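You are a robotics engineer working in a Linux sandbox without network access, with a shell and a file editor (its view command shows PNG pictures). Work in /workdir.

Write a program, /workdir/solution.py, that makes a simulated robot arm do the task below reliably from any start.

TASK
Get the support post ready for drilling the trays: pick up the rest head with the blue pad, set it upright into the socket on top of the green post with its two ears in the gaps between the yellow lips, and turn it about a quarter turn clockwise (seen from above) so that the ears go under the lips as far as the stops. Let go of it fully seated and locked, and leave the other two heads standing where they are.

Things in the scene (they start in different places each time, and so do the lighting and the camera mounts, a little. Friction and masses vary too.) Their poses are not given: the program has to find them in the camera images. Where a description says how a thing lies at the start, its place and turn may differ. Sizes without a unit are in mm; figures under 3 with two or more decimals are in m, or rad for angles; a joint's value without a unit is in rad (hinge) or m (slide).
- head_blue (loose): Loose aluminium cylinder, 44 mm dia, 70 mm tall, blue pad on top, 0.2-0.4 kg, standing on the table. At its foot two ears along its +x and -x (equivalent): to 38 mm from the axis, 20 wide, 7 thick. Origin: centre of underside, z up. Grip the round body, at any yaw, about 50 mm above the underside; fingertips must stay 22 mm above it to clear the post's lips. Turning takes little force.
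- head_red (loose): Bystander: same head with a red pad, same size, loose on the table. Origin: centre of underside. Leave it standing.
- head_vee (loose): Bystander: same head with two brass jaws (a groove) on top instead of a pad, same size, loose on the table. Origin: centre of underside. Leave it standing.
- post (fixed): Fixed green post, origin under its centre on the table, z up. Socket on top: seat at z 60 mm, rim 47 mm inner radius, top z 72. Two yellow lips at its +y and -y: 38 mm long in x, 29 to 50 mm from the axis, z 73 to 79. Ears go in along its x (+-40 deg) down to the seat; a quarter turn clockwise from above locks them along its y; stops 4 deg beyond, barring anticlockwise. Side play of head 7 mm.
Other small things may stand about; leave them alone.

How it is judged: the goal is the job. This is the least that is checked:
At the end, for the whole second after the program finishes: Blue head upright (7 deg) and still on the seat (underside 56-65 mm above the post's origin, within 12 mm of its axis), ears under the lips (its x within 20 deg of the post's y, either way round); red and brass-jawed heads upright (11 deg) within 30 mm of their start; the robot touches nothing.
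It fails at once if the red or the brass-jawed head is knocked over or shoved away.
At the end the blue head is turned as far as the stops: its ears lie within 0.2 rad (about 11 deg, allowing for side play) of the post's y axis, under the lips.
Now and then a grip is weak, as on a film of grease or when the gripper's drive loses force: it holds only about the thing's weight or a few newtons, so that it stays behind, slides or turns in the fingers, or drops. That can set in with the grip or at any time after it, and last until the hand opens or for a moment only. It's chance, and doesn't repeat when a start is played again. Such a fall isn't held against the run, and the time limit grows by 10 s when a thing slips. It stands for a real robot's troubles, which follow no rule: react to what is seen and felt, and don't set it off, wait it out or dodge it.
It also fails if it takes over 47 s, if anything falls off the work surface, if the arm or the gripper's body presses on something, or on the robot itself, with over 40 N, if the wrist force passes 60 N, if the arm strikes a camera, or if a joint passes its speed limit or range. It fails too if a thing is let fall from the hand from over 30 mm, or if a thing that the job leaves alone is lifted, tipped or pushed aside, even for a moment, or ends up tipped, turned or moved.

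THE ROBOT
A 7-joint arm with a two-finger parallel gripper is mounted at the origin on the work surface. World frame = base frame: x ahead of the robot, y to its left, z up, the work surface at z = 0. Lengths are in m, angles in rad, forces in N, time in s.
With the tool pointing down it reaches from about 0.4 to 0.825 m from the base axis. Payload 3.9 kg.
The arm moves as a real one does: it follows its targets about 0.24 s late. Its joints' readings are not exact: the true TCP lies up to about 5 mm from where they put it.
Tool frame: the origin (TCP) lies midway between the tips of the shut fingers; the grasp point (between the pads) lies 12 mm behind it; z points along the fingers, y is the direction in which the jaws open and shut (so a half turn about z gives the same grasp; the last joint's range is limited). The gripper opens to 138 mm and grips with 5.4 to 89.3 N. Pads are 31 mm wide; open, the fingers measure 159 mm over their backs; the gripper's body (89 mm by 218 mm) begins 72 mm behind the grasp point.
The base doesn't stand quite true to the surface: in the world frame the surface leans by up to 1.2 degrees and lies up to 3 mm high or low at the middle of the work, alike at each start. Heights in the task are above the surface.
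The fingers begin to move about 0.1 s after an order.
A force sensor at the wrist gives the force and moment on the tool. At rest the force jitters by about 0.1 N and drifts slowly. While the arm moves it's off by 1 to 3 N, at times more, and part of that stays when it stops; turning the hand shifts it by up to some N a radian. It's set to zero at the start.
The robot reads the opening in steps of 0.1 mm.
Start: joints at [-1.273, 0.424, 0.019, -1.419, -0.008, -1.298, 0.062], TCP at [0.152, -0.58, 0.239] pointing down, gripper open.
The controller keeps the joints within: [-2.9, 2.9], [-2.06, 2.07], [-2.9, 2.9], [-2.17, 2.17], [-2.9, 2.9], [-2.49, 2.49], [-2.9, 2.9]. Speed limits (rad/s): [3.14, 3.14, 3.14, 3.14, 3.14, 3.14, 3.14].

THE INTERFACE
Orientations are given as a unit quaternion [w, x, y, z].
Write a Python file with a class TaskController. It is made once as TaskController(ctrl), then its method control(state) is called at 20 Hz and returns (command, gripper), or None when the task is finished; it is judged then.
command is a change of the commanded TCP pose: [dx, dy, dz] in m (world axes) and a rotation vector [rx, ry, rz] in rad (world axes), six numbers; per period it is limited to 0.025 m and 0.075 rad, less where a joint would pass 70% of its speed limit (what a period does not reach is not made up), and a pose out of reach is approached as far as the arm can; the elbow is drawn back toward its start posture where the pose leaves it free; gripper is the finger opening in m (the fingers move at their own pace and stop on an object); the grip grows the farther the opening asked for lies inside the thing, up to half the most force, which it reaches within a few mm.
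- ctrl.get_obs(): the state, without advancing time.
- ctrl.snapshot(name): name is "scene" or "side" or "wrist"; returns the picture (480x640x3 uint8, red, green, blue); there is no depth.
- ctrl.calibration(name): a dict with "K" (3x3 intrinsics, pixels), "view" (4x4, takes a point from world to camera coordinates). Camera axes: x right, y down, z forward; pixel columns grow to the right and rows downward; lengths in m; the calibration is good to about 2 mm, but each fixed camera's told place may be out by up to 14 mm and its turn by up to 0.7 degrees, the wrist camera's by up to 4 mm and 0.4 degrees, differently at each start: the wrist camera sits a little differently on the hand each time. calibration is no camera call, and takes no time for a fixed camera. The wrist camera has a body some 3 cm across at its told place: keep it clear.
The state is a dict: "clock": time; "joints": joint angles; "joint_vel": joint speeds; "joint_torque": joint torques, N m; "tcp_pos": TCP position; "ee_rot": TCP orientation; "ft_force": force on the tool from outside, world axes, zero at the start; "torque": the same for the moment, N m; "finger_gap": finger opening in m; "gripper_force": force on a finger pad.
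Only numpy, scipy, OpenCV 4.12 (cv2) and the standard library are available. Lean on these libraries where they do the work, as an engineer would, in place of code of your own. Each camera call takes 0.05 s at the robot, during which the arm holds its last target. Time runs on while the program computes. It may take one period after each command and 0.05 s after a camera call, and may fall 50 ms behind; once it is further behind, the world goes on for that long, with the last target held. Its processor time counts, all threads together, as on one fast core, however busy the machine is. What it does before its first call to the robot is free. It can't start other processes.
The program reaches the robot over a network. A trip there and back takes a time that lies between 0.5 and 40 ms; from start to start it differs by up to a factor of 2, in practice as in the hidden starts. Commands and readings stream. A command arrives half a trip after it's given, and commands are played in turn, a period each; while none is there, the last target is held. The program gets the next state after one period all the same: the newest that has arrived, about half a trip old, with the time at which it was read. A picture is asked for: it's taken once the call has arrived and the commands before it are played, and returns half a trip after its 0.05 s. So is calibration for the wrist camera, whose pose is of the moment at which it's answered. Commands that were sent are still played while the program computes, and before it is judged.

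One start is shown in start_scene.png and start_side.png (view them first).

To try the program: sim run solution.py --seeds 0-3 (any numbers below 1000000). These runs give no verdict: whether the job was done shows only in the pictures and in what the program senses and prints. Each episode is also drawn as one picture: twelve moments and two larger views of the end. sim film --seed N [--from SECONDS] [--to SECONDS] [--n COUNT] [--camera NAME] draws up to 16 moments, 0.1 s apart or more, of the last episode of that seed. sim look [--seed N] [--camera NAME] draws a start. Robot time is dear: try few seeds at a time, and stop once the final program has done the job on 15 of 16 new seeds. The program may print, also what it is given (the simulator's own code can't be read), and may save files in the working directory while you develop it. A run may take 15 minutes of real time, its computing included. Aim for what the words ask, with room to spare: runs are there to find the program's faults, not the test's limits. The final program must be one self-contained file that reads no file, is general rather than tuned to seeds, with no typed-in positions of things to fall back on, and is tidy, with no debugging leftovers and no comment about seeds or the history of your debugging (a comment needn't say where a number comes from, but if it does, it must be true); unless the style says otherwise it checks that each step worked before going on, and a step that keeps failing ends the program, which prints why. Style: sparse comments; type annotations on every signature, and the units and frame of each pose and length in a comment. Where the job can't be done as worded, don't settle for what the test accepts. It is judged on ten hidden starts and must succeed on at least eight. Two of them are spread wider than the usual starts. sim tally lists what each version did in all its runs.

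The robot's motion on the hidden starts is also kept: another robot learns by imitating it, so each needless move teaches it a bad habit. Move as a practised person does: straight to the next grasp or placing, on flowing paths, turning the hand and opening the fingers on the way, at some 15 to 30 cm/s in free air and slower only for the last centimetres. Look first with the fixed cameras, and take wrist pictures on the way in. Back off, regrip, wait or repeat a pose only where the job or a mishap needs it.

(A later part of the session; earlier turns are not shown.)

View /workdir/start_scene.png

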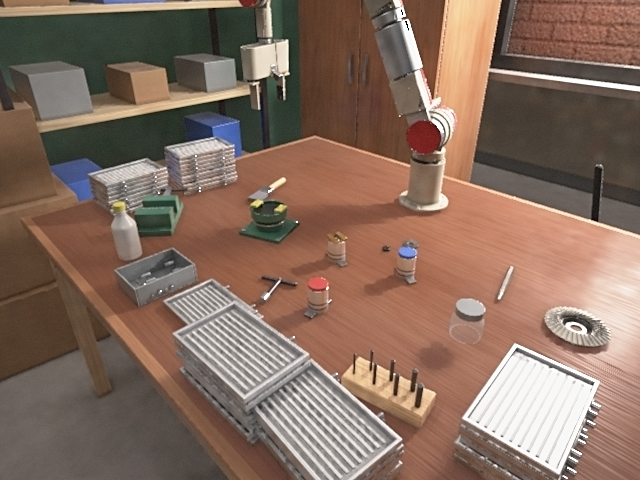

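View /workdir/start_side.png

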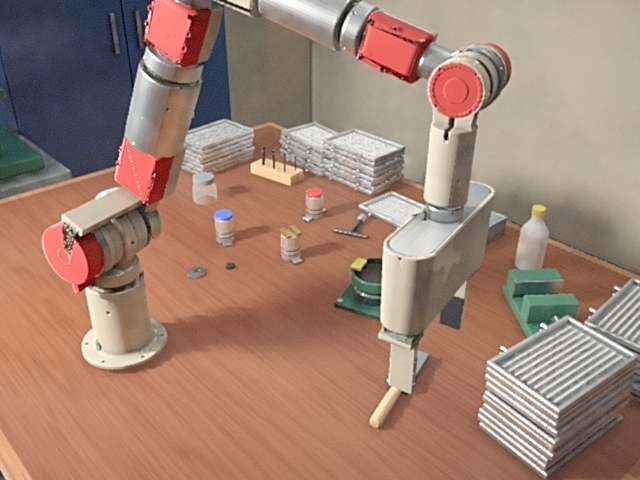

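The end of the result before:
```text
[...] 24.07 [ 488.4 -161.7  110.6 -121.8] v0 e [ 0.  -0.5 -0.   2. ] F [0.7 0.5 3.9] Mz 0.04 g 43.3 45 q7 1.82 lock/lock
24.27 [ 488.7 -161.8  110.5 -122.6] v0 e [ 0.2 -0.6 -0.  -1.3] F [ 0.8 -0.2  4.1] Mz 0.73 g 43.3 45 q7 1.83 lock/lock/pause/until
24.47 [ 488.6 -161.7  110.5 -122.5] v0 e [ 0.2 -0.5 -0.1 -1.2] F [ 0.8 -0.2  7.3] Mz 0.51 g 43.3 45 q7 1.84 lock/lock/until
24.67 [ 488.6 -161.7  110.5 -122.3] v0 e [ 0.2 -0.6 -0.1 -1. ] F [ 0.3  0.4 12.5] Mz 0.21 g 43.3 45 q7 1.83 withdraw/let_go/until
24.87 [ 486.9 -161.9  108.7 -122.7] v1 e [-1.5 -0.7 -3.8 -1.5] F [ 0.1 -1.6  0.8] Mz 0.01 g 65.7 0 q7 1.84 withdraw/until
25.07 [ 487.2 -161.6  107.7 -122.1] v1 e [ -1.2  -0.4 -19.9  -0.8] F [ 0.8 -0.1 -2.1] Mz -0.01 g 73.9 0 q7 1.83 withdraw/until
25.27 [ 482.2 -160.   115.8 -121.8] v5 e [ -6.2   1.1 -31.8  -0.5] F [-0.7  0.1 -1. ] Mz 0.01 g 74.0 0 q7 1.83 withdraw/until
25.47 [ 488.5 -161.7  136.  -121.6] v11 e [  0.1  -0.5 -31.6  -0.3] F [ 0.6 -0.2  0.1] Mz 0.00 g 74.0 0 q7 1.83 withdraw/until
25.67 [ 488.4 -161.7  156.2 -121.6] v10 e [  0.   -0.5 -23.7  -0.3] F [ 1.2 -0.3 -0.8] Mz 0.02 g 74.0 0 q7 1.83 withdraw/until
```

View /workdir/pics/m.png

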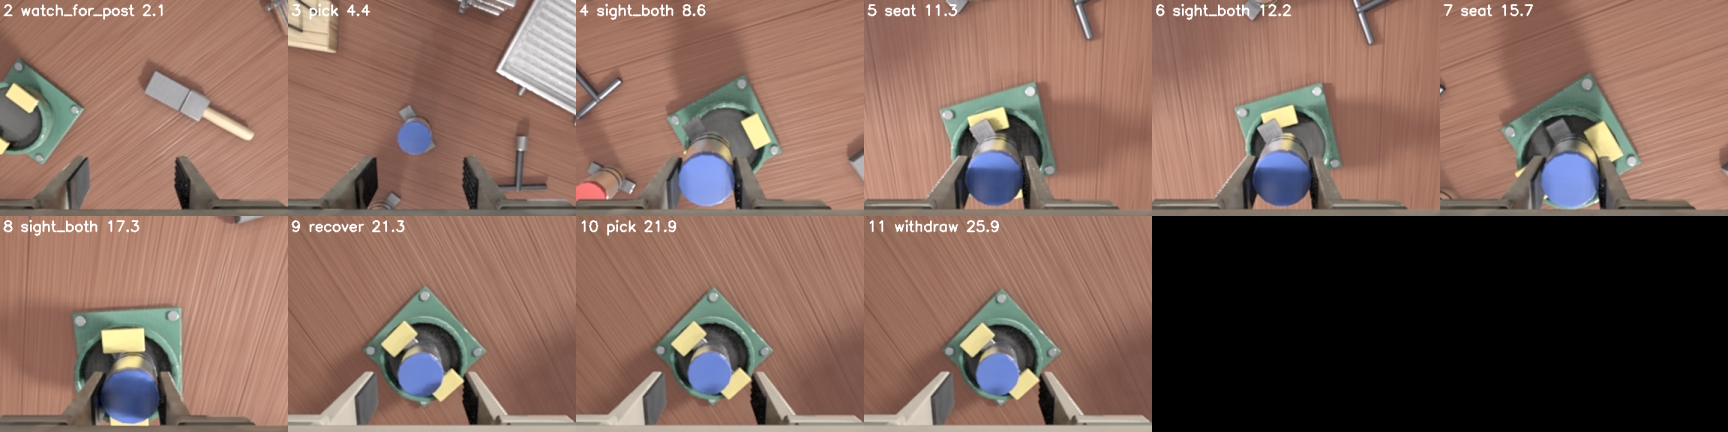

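```bash
cd /workdir && cat > dev/e.py <<'E'
import sys; sys.path.insert(0,'/workdir')
from solution import *
import pickle,glob
def mk(p): return View(**{**p['v'],'horizon':find_horizon(p['v']['image']) if p['n']=='wrist' else 480})
for fn in sorted(glob.glob('data/r*.pkl')):
    out=[]; post=None; P=pickle.load(open(fn,'rb'))['pics']
    V=[mk(p) for p in P]; rough=spot_head(V[:2]); out.append(f"rough {np.degrees(rough.yaw):.0f}")
    for i,(p,v) in enumerate(zip(P[:9],V)):
        if p['n']!='wrist': continue
        if post is None:
            g=spot_post(v); post=g and measure_post(v,g,np.array([0.01,0.01,0.004,0.2,0.001]),[])
        if p['tag'] in('watch_for_post','withdraw','approach'): continue
        o=measure_head(v)
        if o is None: out.append(f"{p['tag'][:5]}:X"); continue
        seated=post is not None and abs(o[2]-.06)<.01
        c=ear_contrast(v,o,v.hand_solids()+(lip_solids(post) if seated else []))
        y=EAR_YAWS[c.argmax()]; 
        out.append(f"{p['tag'][:5]}:{'w%.0f '%np.degrees(y) if p['tag']=='pick' else ''}{np.degrees(wrap(y-heading(v.tool[:3,0]),np.pi)):.0f}({c.max():.0f})")
    print(fn[6:14],*out,sep='  ')
E
python dev/e.py
```

```text
22951873  rough -60  sight:X  pick:w-46 -27(137)  pick:w-46 -26(138)  aim:-27(48)  seat:-28(80)
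23031425  rough 54  sight:X  pick:w56 31(98)  recov:X  pick:X
23031431  rough -90  sight:X  pick:w-76 -6(111)  recov:X  pick:X  pick:X
23031472  rough -18  pick:w-12 -2(123)  recov:X  pick:X
23463804  rough -90  pick:w-74 -4(107)  aim:-4(42)  seat:-3(72)
23463827  rough 22  pick:w12 -1(85)  aim:-2(84)  seat:-3(85)
23463871  rough -82  pick:w-84 -4(123)  aim:-3(76)  seat:-3(88)
23511958  rough -18  pick:w-12 -0(127)  recov:X  take_:X
23512060  rough 54  pick:w54 30(106)  recov:X  take_:X
23512160  rough -90  pick:w-74 -4(107)  recov:-23(120)  pick:w-66 -22(108)  aim:-20(41)  seat:-21(72)
23633297  rough 22  pick:w14 20(77)  aim:20(38)  seat:20(62)  recov:67(54)  pick:w-86 31(52)
23665712  rough -82  pick:w-70 -2(78)  aim:-2(63)  recov:X  take_:X  recov:X  take_:X
23705902  rough 66  pick:w64 -38(112)  recov:-43(111)  pick:w64 45(115)  aim:29(51)  seat:31(69)
23736674  rough -18  pick:w-12 -0(127)  recov:X  take_:X  pick:w-36 -2(101)
23915362  rough -80  pick:w-72 -0(107)  aim:1(65)  seat:0(89)
23915523  rough -86  pick:w-74 -4(107)  aim:-2(69)  seat:-0(104)
23915568  rough -84  pick:w-78 -0(109)  aim:-2(78)  seat:-2(95)
23915593  rough 36  pick:w30 19(111)  aim:18(58)  seat:18(99)
23937986  rough -74  pick:w-64 -0(100)  aim:1(46)  seat:4(69)
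23938992  rough 84  pick:w-84 -10(119)  aim:-9(66)  seat:-10(97)
24047336  rough -74  pick:w-66 -2(99)  recov:0(102)  pick:w-64 0(106)  sight:3(50)  seat:4(69)  sight:3(46)
24047392  rough 84  pick:w-84 -10(125)  sight:-9(60)  seat:-9(98)  sight:-10(82)
24047985  rough -4  pick:w-12 1(129)  sight:-0(77)  seat:2(102)  sight:2(93)
24048033  rough 38  pick:w36 24(129)  sight:21(70)  seat:23(77)  sight:21(69)
24165276  rough 28  pick:w26 10(150)  sight:7(79)  recov:7(109)  pick:w-24 7(106)  sight:7(72)
24190587  rough 44  pick:w44 32(157)  sight:X  recov:X  take_:X
24190620  rough -90  pick:w-88 35(124)  recov:X  take_:X  pick:w-84 -15(85)
24297706  rough -82  pick:w-70 2(72)  sight:2(56)  recov:X  take_:78(13)
24298513  rough -18  pick:w-30 -11(82)  sight:-12(66)  recov:X  take_:X
24355147  rough 46  pick:w44 29(116)  recov:X  recov:X  take_:X
24504886  rough 52  pick:w52 32(90)  sight:-75(33)  seat:29(126)  sight:31(102)  seat:28(57)  sight:80(15)
```

```bash
cd /workdir && python - <<'E'
import re
s=open('solution.py').read()
old=s[s.index("def measure_ears("):s.index("def spot_post(")]
new='''def measure_ears(view: View, origin: Array, solids: list[Array], expected: float, trust: float) -> float:
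    """Heading of the ears (rad, up to a half turn) in a wrist picture, or expected if they cannot be made out.

    trust is the extra contrast needed for a heading far from the expected one.
    """
    far = np.abs(wrap(EAR_YAWS - expected, np.pi)) > 0.3
    contrast = ear_contrast(view, origin, solids + view.hand_solids()) - trust * far
    return float(EAR_YAWS[contrast.argmax()]) if contrast.max() > 20 else expected


'''
s=s.replace(old,new)
old=s[s.index("    def sight_head("):s.index("    def check_held(")]
new='''    def sight_head(
        self, view: View, yaw: float, plausible: Callable[[Array], bool], trust: float = 0.0
    ) -> Placement | None:
        """The upright head in a wrist picture; yaw is the ears' expected heading, trust as in measure_ears."""
        origin = measure_head(view)
        if origin is None or not plausible(origin):
            return None
        lips = lip_solids(self.post) if self.in_socket(origin) else []
        return Placement(origin, measure_ears(view, origin, lips, yaw, trust))

'''
s=s.replace(old,new)
s=s.replace('''        head = self.sight_head(view, expected.yaw, lambda at: np.linalg.norm(at - expected.origin) < 0.035) or expected
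''','''        # Against the dark socket the ears show less clearly than they did on the table.
        head = self.sight_head(view, expected.yaw, lambda at: np.linalg.norm(at - expected.origin) < 0.035, 40.0)
        head = head or expected
''')
open('solution.py','w').write(s)
E
python -m pyflakes solution.py; awk 'length>120' solution.py
python - <<'E'
import sys; sys.path.insert(0,'/workdir')
from solution import *
import pickle
P=pickle.load(open('/workdir/data/r24504886.pkl','rb'))['pics']
V=[View(**p['v']) for p in P]
print('cam in tool',(np.linalg.inv(V[4].tool)@V[4].camera)[:3,3])
v=V[4];o=measure_head(v);yaw=heading(v.tool[:3,0])
print(np.degrees(wrap(measure_ears(v,o,[],yaw+np.radians(32),40)-yaw,np.pi)))
cv2.imwrite('/workdir/pics/m.png',np.hstack([V[0].image,V[1].image])[...,::-1])
E
```

View /workdir/pics/m.png

```text
cam in tool [ 0.06840374  0.00737018 -0.17902162]
31.999999999999993
```

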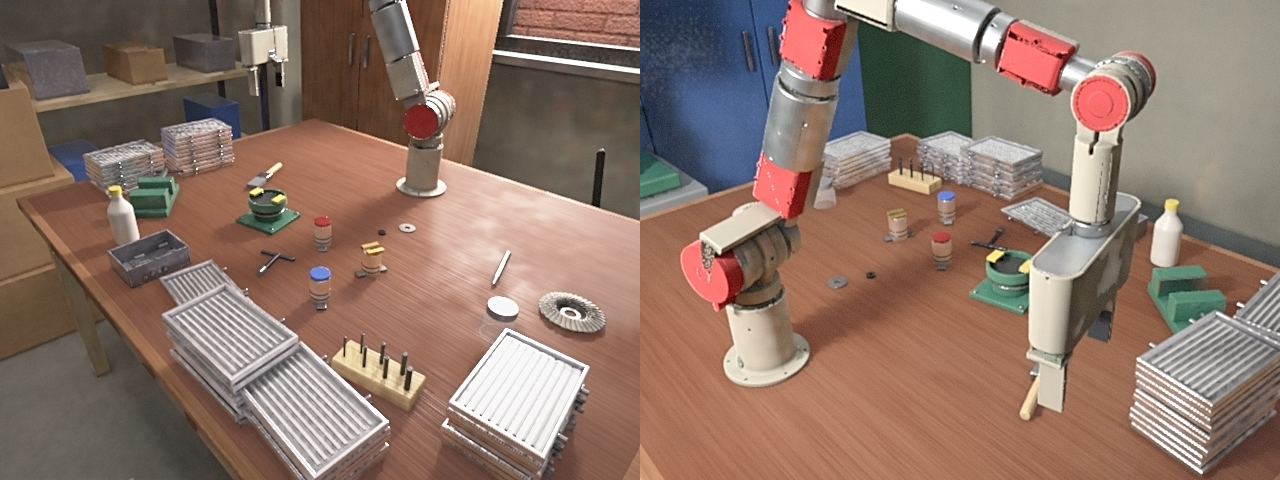

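```bash
cd /workdir && python - <<'E'
import sys; sys.path.insert(0,'/workdir')
from solution import *
import pickle
V=[View(**p['v']) for p in pickle.load(open('/workdir/data/r24504886.pkl','rb'))['pics'][:2]]
Ps=[v.intrinsics@np.linalg.inv(v.camera)[:3] for v in V]
X=cv2.triangulatePoints(*Ps,np.array([115.,188]),np.array([1171.-640,202]));print('bottle cap',X[:3,0]/X[3,0])
E
sim run solution.py --seeds 204-207
```

```text
bottle cap [ 0.83024731 -0.30806226  0.16081486]
seed 204: ran (17.08 s)
  peaks (forces smoothed over 0.04 s; joint_speed as a share of its limit): {'wrist_N': 20.66, 'joint_speed': 0.34}
  printed:
    Locked: stops met 97 deg from the gaps, 1 mm off axis.
seed 205: ran (15.97 s)
  peaks (forces smoothed over 0.04 s; joint_speed as a share of its limit): {'wrist_N': 21.39, 'joint_speed': 0.34}
  printed:
    Locked: stops met 96 deg from the gaps, 6 mm off axis.
seed 206: ran (16.23 s)
  peaks (forces smoothed over 0.04 s; joint_speed as a share of its limit): {'wrist_N': 19.82, 'joint_speed': 0.34}
  printed:
    Locked: stops met 97 deg from the gaps, 2 mm off axis.
seed 207: ran (14.78 s)
  peaks (forces smoothed over 0.04 s; joint_speed as a share of its limit): {'wrist_N': 21.3, 'joint_speed': 0.34}
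  printed:
    Locked: stops met 92 deg from the gaps, 3 mm off axis.
seed 204 drawn, picture: /workdir/pics/film_45_204.png
seed 205 drawn, picture: /workdir/pics/film_45_205.png
seed 206 drawn, picture: /workdir/pics/film_45_206.png
seed 207 drawn, picture: /workdir/pics/film_45_207.png
4 run
```

```bash
cd /workdir && cat > dev/sheet.py <<'E'
import sys,glob,cv2,numpy as np,os
rows=[]
for s in sys.argv[1:]:
    im=cv2.imread(max(glob.glob(f'pics/film_*_{s}.png'),key=os.path.getmtime))
    z=lambda a:cv2.resize(a,(450,300),interpolation=cv2.INTER_CUBIC)
    a,b=im[70:190,50:230],im[520:640,950:1130]
    r=np.hstack([z(a),z(b),z(im[790:990,140:440])]); cv2.putText(r,s,(5,25),0,.8,(255,255,255),2); rows.append(r)
cv2.imwrite('pics/m.png',np.vstack(rows))
E
python dev/sheet.py 204 205 206 207
```

View /workdir/pics/m.png

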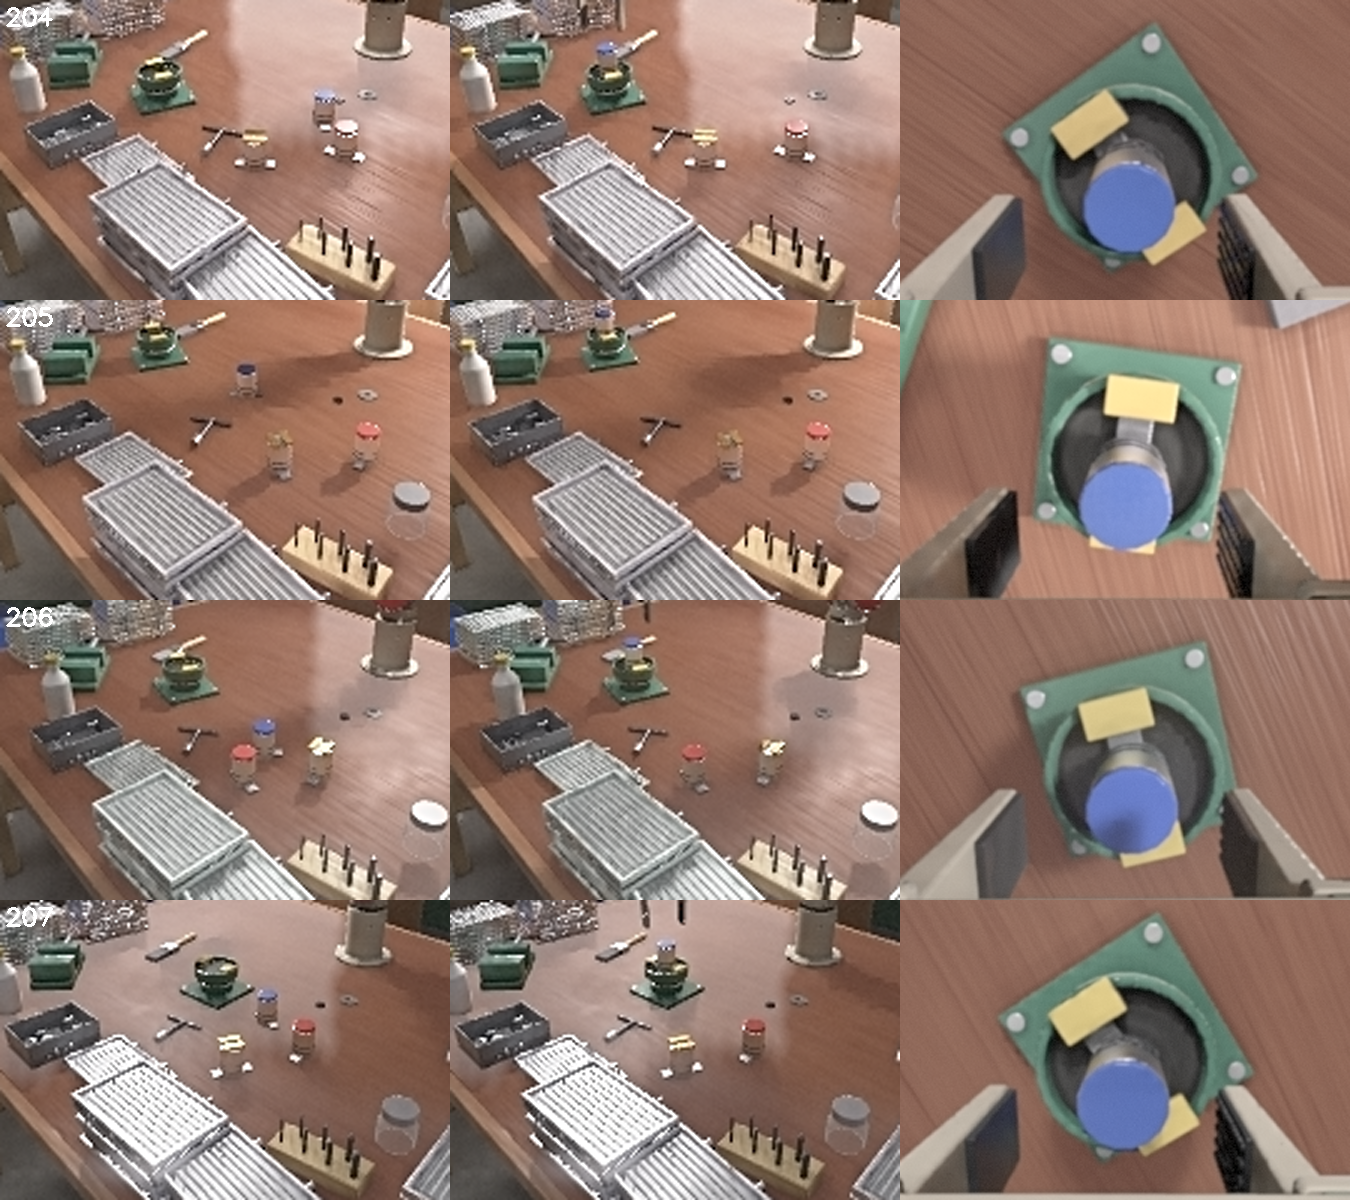

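```bash
cd /workdir && sim run solution.py --seeds 208-211 | grep -v drawn; python dev/sheet.py 208 209 210 211
```

View /workdir/pics/m.png

```text
seed 208: ran (18.76 s)
  peaks (forces smoothed over 0.04 s; joint_speed as a share of its limit): {'wrist_N': 18.95, 'joint_speed': 0.35}
  printed:
    Locked: stops met 95 deg from the gaps, 5 mm off axis.
seed 209: ran (15.67 s)
  peaks (forces smoothed over 0.04 s; joint_speed as a share of its limit): {'wrist_N': 20.21, 'joint_speed': 0.35}
  printed:
    Locked: stops met 93 deg from the gaps, 4 mm off axis.
seed 210: ran (16.5 s)
  peaks (forces smoothed over 0.04 s; joint_speed as a share of its limit): {'wrist_N': 10.84, 'joint_speed': 0.55}
  printed:
    Locked: stops met 95 deg from the gaps, 2 mm off axis.
seed 211: ran (16.98 s)
  peaks (forces smoothed over 0.04 s; joint_speed as a share of its limit): {'wrist_N': 22.75, 'joint_speed': 0.34}
  printed:
    Locked: stops met 92 deg from the gaps, 2 mm off axis.
4 run
```

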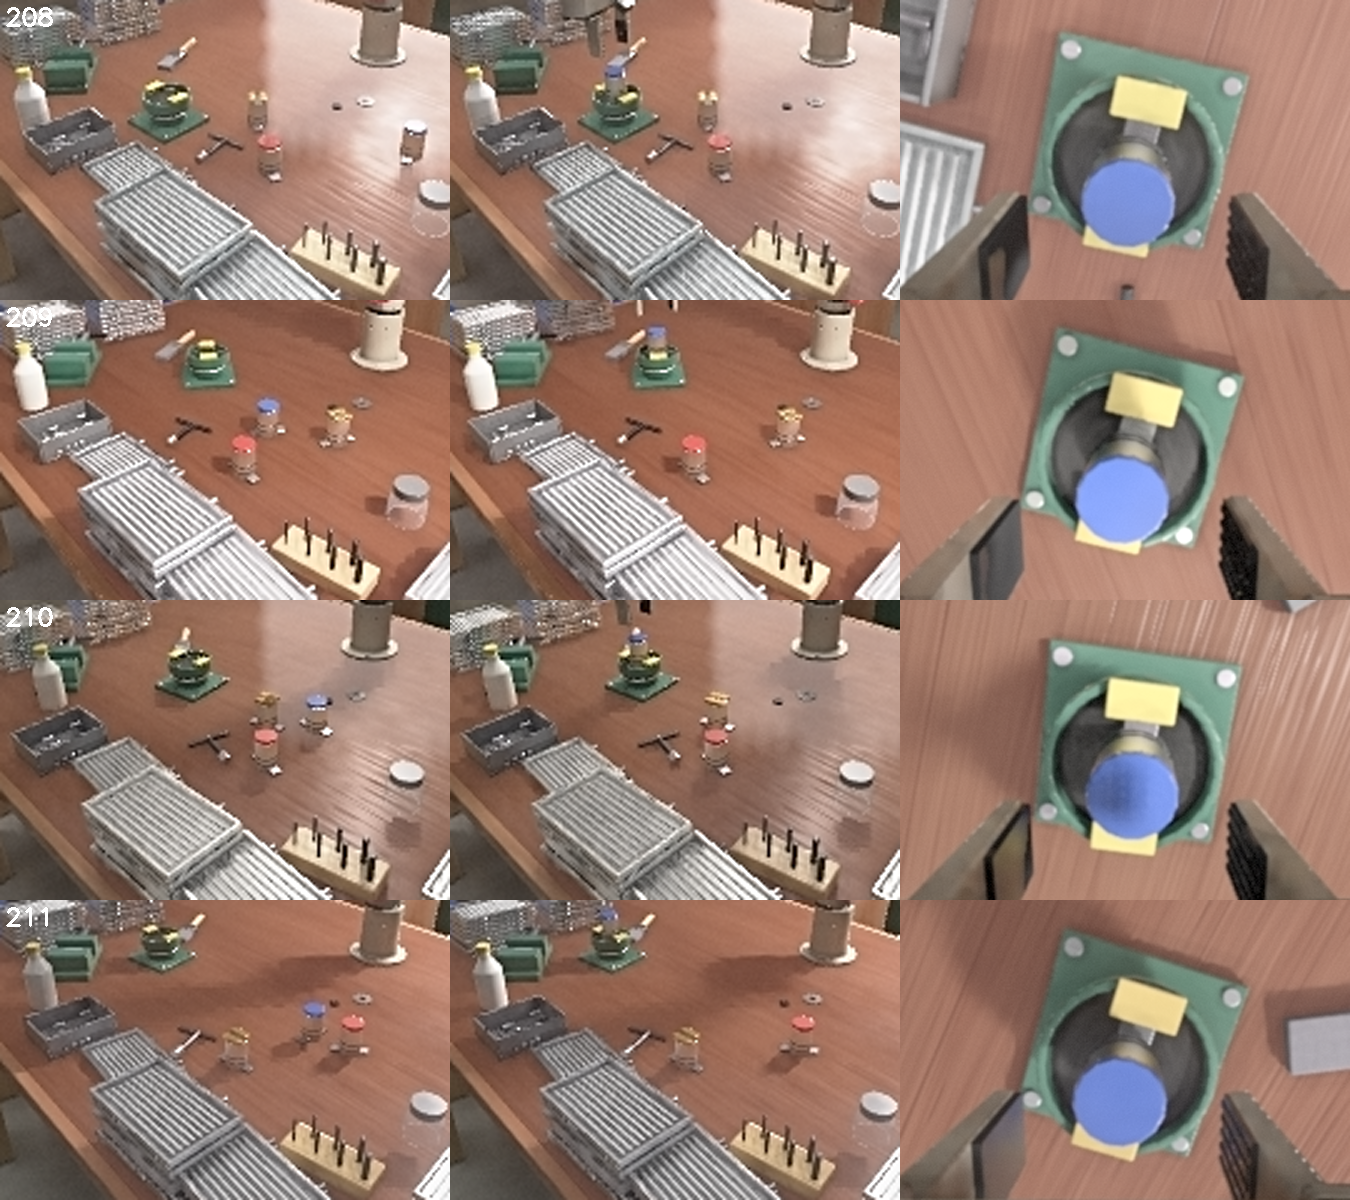

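```bash
cd /workdir && sim run solution.py --seeds 212-215 | grep -v drawn; python dev/sheet.py 212 213 214 215
```

View /workdir/pics/m.png

```text
seed 212: ran (18.03 s)
  peaks (forces smoothed over 0.04 s; joint_speed as a share of its limit): {'wrist_N': 7.89, 'joint_speed': 0.36}
  printed:
    Locked: stops met 99 deg from the gaps, 3 mm off axis.
seed 213: ran (25.02 s)
  peaks (forces smoothed over 0.04 s; joint_speed as a share of its limit): {'wrist_N': 18.63, 'joint_speed': 0.34}
  printed:
    At 7.1 s: the head slipped out of the fingers
    At 11.0 s: the head slipped out of the fingers
    Locked: stops met 95 deg from the gaps, 5 mm off axis.
seed 214: ran (14.52 s)
  peaks (forces smoothed over 0.04 s; joint_speed as a share of its limit): {'wrist_N': 28.43, 'joint_speed': 0.35}
  printed:
    Locked: stops met 92 deg from the gaps, 4 mm off axis.
seed 215: ran (17.72 s)
  peaks (forces smoothed over 0.04 s; joint_speed as a share of its limit): {'wrist_N': 19.83, 'joint_speed': 0.35}
  printed:
    Locked: stops met 92 deg from the gaps, 2 mm off axis.
4 run
```

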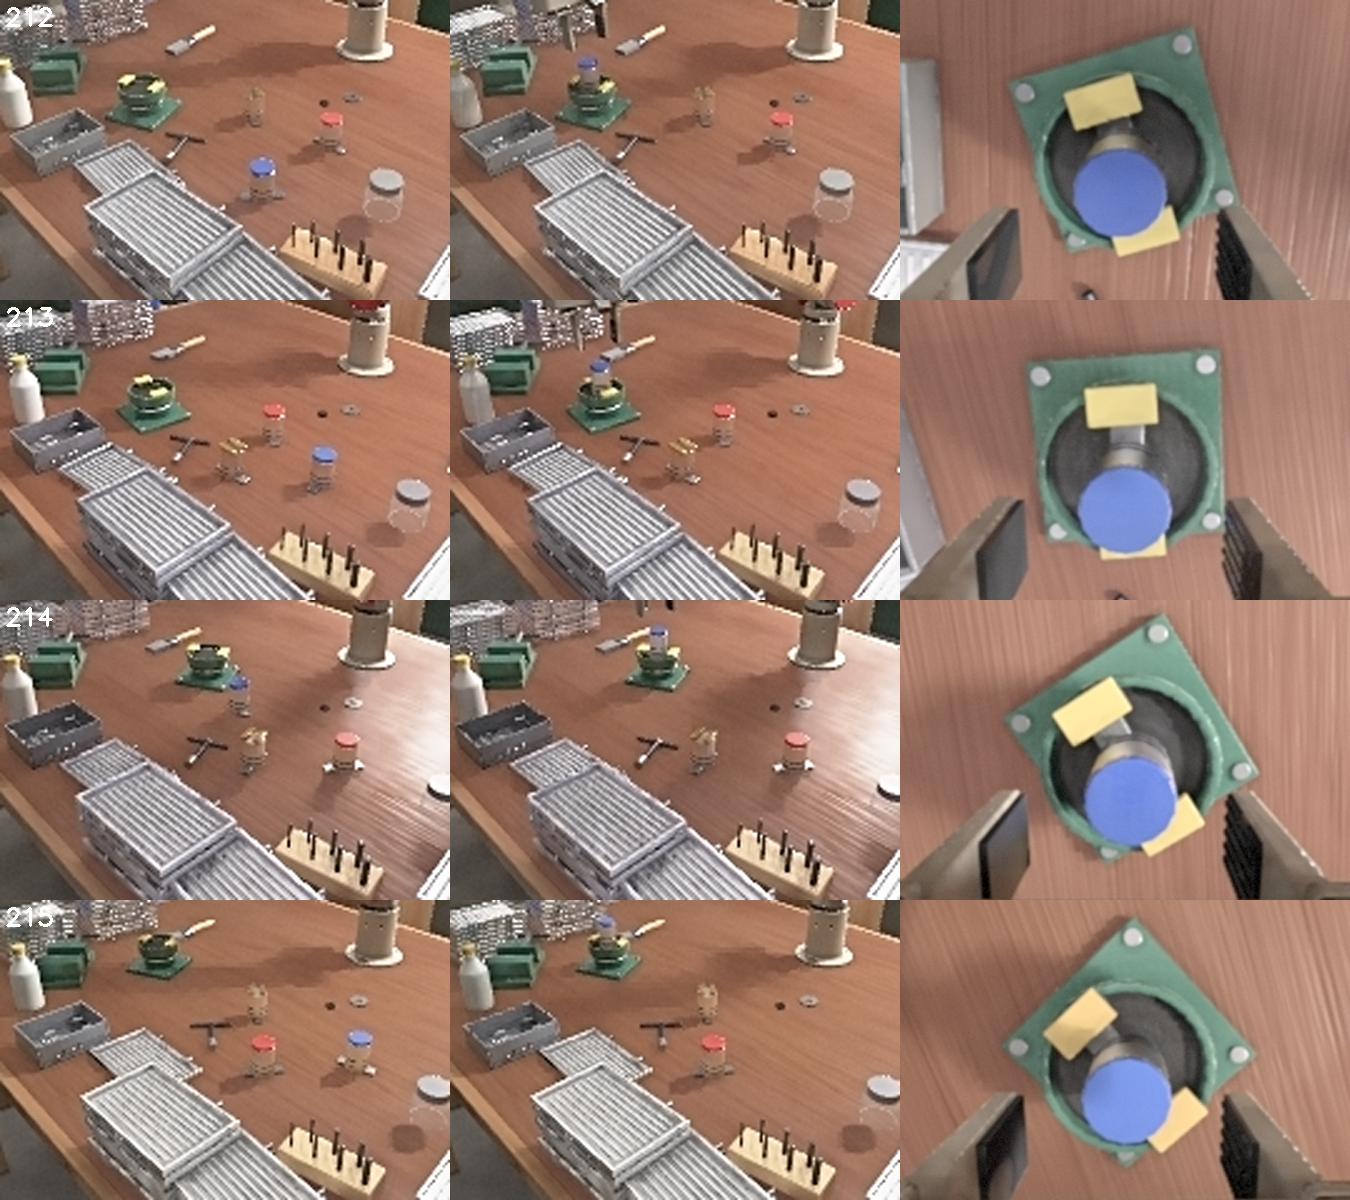

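```bash
cd /workdir && sim film --seed 213 --from 5.6 --to 11.6 --n 16 --camera wrist; sim run solution.py --seeds 216-219 | grep -v drawn; python dev/sheet.py 216 217 218 219; ls -t pics | grep part | head -1
```

View /workdir/pics/m.png

```text
picture: /workdir/pics/part_2_213.png
seed 216: ran (21.87 s)
  peaks (forces smoothed over 0.04 s; joint_speed as a share of its limit): {'wrist_N': 16.29, 'joint_speed': 0.49}
  printed:
    At 14.5 s: the stops were not felt, so the head has turned in the fingers
    Locked: stops met 73 deg from the gaps, 1 mm off axis.
seed 217: ran (16.72 s)
  peaks (forces smoothed over 0.04 s; joint_speed as a share of its limit): {'wrist_N': 22.25, 'joint_speed': 0.44}
  printed:
    Locked: stops met 95 deg from the gaps, 4 mm off axis.
seed 218: ran (17.23 s)
  peaks (forces smoothed over 0.04 s; joint_speed as a share of its limit): {'wrist_N': 19.63, 'joint_speed': 0.42}
  printed:
    Locked: stops met 96 deg from the gaps, 3 mm off axis.
seed 219: ran (16.94 s)
  peaks (forces smoothed over 0.04 s; joint_speed as a share of its limit): {'wrist_N': 19.6, 'joint_speed': 0.5}
  printed:
    Locked: stops met 96 deg from the gaps, 1 mm off axis.
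4 run
part_2_213.png
```

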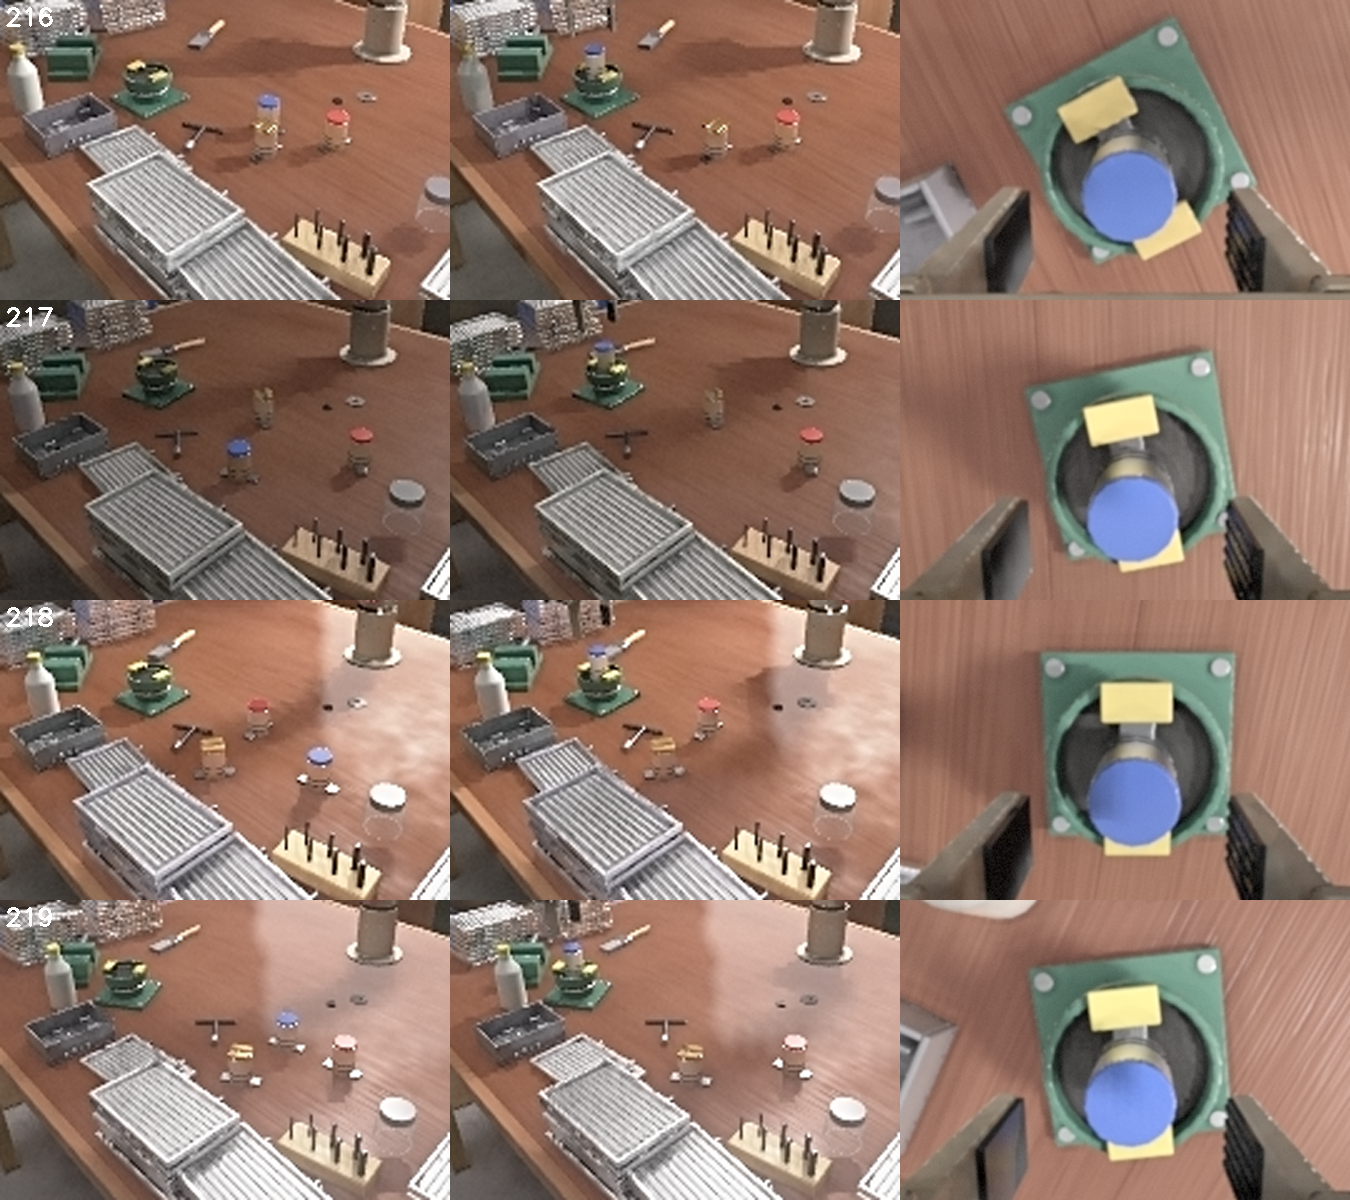

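View /workdir/pics/part_2_213.png

```bash
cd /workdir && sim film --seed 216 --from 10 --to 21.8 --n 16 --camera wrist; sim tally | tail -15
```

View /workdir/pics/part_3_216.png

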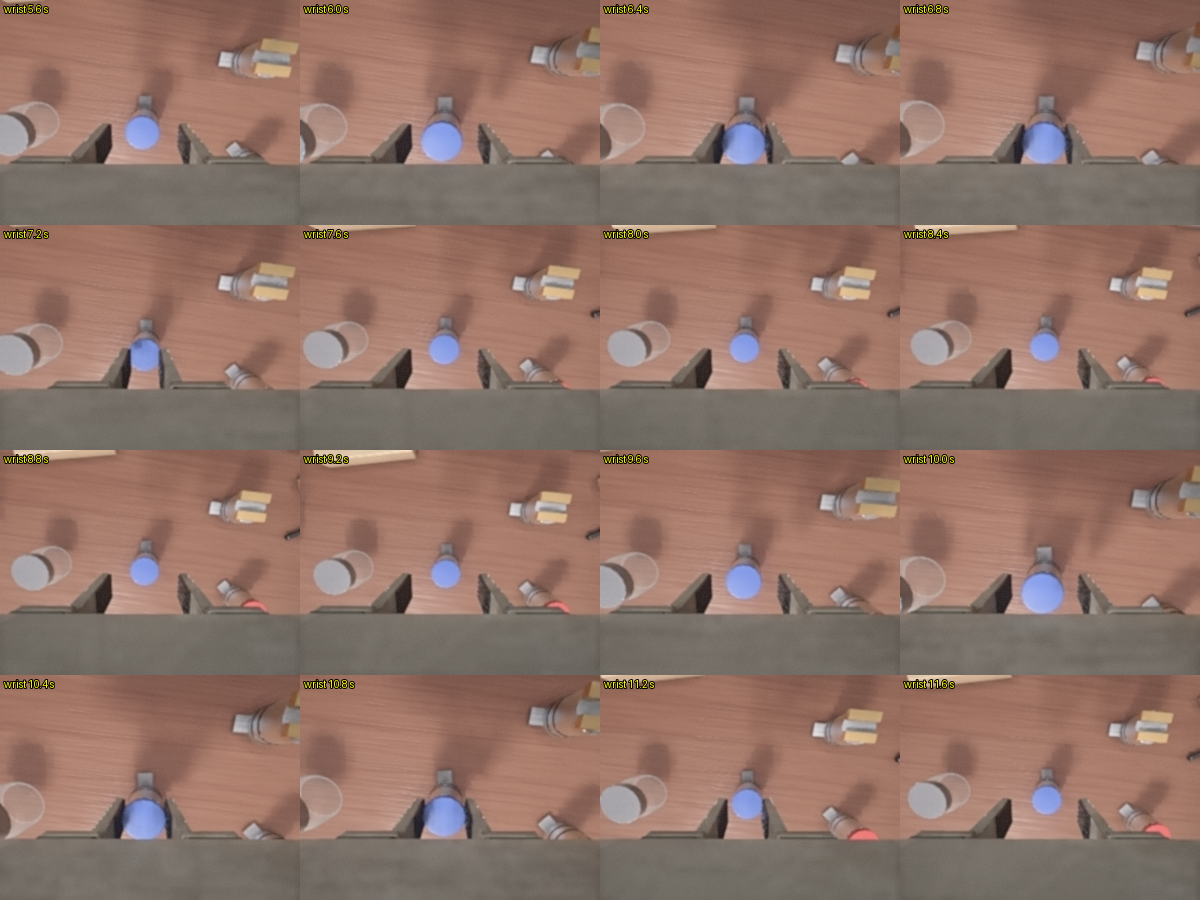

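```text
picture: /workdir/pics/part_3_216.png
versions 1-7: 16 runs
version 8, dev/run.py: 1 runs, on seeds 5; peak wrist force 56 N, highest fall 28 mm, largest shift of a thing to be left alone 0 mm
version 9, dev/run.py: 1 runs, on seeds 7; peak wrist force 17 N, highest fall 0 mm, largest shift of a thing to be left alone 0 mm
version 10, dev/run.py: 1 runs, on seeds 1; peak wrist force 18 N, highest fall 80 mm, largest shift of a thing to be left alone 0 mm
version 11, dev/run.py: 6 runs, on seeds 100-105; peak wrist force 19 N, highest fall 0 mm, largest shift of a thing to be left alone 0 mm
version 12, dev/run.py: 4 runs, on seeds 104-107; peak wrist force 21 N, highest fall 0 mm, largest shift of a thing to be left alone 0 mm
version 13, dev/run.py: 2 runs, on seeds 5,12; peak wrist force 64 N, highest fall 29 mm, largest shift of a thing to be left alone 0 mm
version 14, dev/run.py: 2 runs, on seeds 13-14; peak wrist force 21 N, highest fall 72 mm, largest shift of a thing to be left alone 2 mm
version 15, dev/run.py: 2 runs, on seeds 5,15; peak wrist force 21 N, highest fall 28 mm, largest shift of a thing to be left alone 0 mm
version 16, dev/run.py: 1 runs, on seeds 16; peak wrist force 20 N, highest fall 72 mm, largest shift of a thing to be left alone 0 mm
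version 17, solution.py: 4 runs, on seeds 200-203; peak wrist force 23 N, highest fall 0 mm, largest shift of a thing to be left alone 0 mm
version 18, dev/run.py: 1 runs, on seeds 202; peak wrist force 14 N, highest fall 0 mm, largest shift of a thing to be left alone 0 mm
version 19, solution.py as it stands: 16 runs, on seeds 204-219; peak wrist force 28 N, highest fall 1 mm, largest shift of a thing to be left alone 0 mm
```

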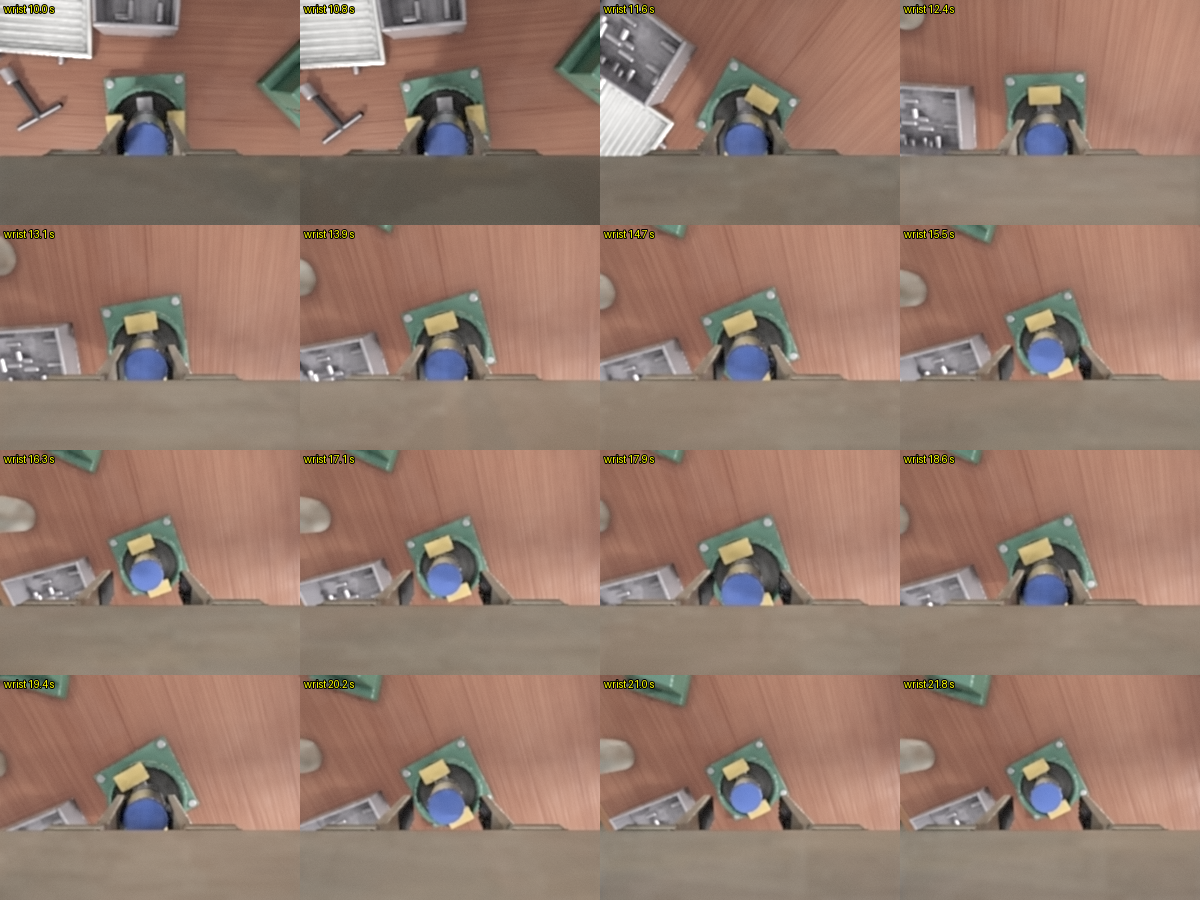

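```bash
cd /workdir && python - <<'E'
import cv2,glob,numpy as np
t=[]
for s in (216,204,212):
    im=cv2.imread(glob.glob(f'pics/film_*_{s}.png')[0]); t.append(cv2.resize(np.clip(255*(im[800:980,200:380]/255.)**.65,0,255).astype(np.uint8),None,fx=3.5,fy=3.5,interpolation=cv2.INTER_CUBIC))
cv2.imwrite('pics/m.png',np.hstack(t))
E
```

View /workdir/pics/m.png

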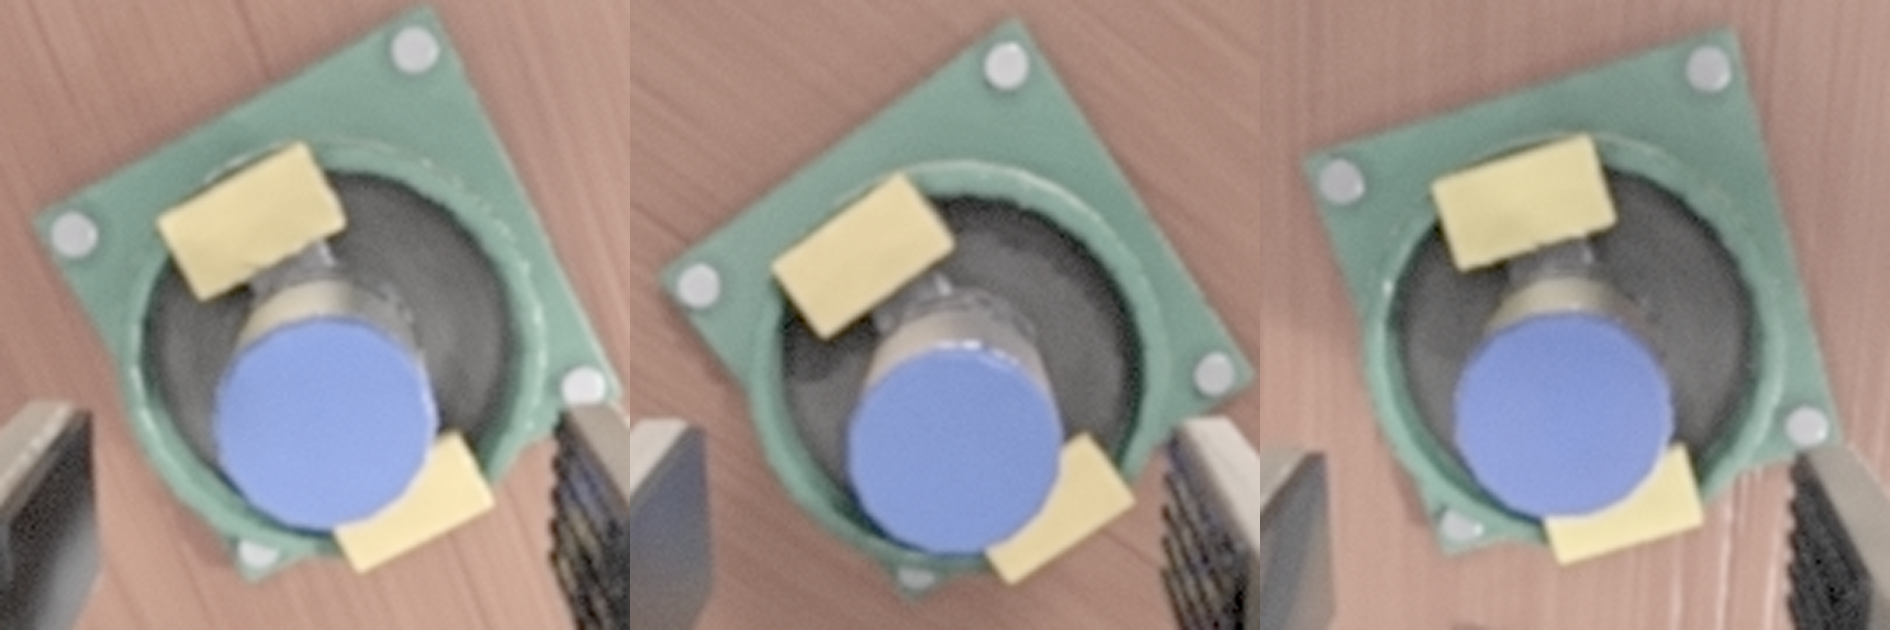

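```bash
cd /workdir && python -m pyflakes solution.py; awk 'length>120' solution.py; grep -niE "seed|debug|open\(|pickle|imwrite|todo" solution.py; grep -n "print(" solution.py; python - <<'E'
import ast
t=ast.parse(open('/workdir/solution.py').read())
print([f.name for f in ast.walk(t) if isinstance(f,ast.FunctionDef) and (f.returns is None or any(a.annotation is None and a.arg!='self' for a in f.args.args))])
E
sim tally | tail -1
```

```text
661:            print(f"Giving up: {reason}")
675:                print(f"Locked: stops met {np.degrees(turned):.0f} deg from the gaps, {offset * 1e3:.0f} mm off axis.")
678:                print(f"At {self.arm.state['clock']:.1f} s: {mishap}")
923:            print("The head did not go down to the seat; aiming again.")
[]
version 19, solution.py as it stands: 16 runs, on seeds 204-219; peak wrist force 28 N, highest fall 1 mm, largest shift of a thing to be left alone 0 mm
```

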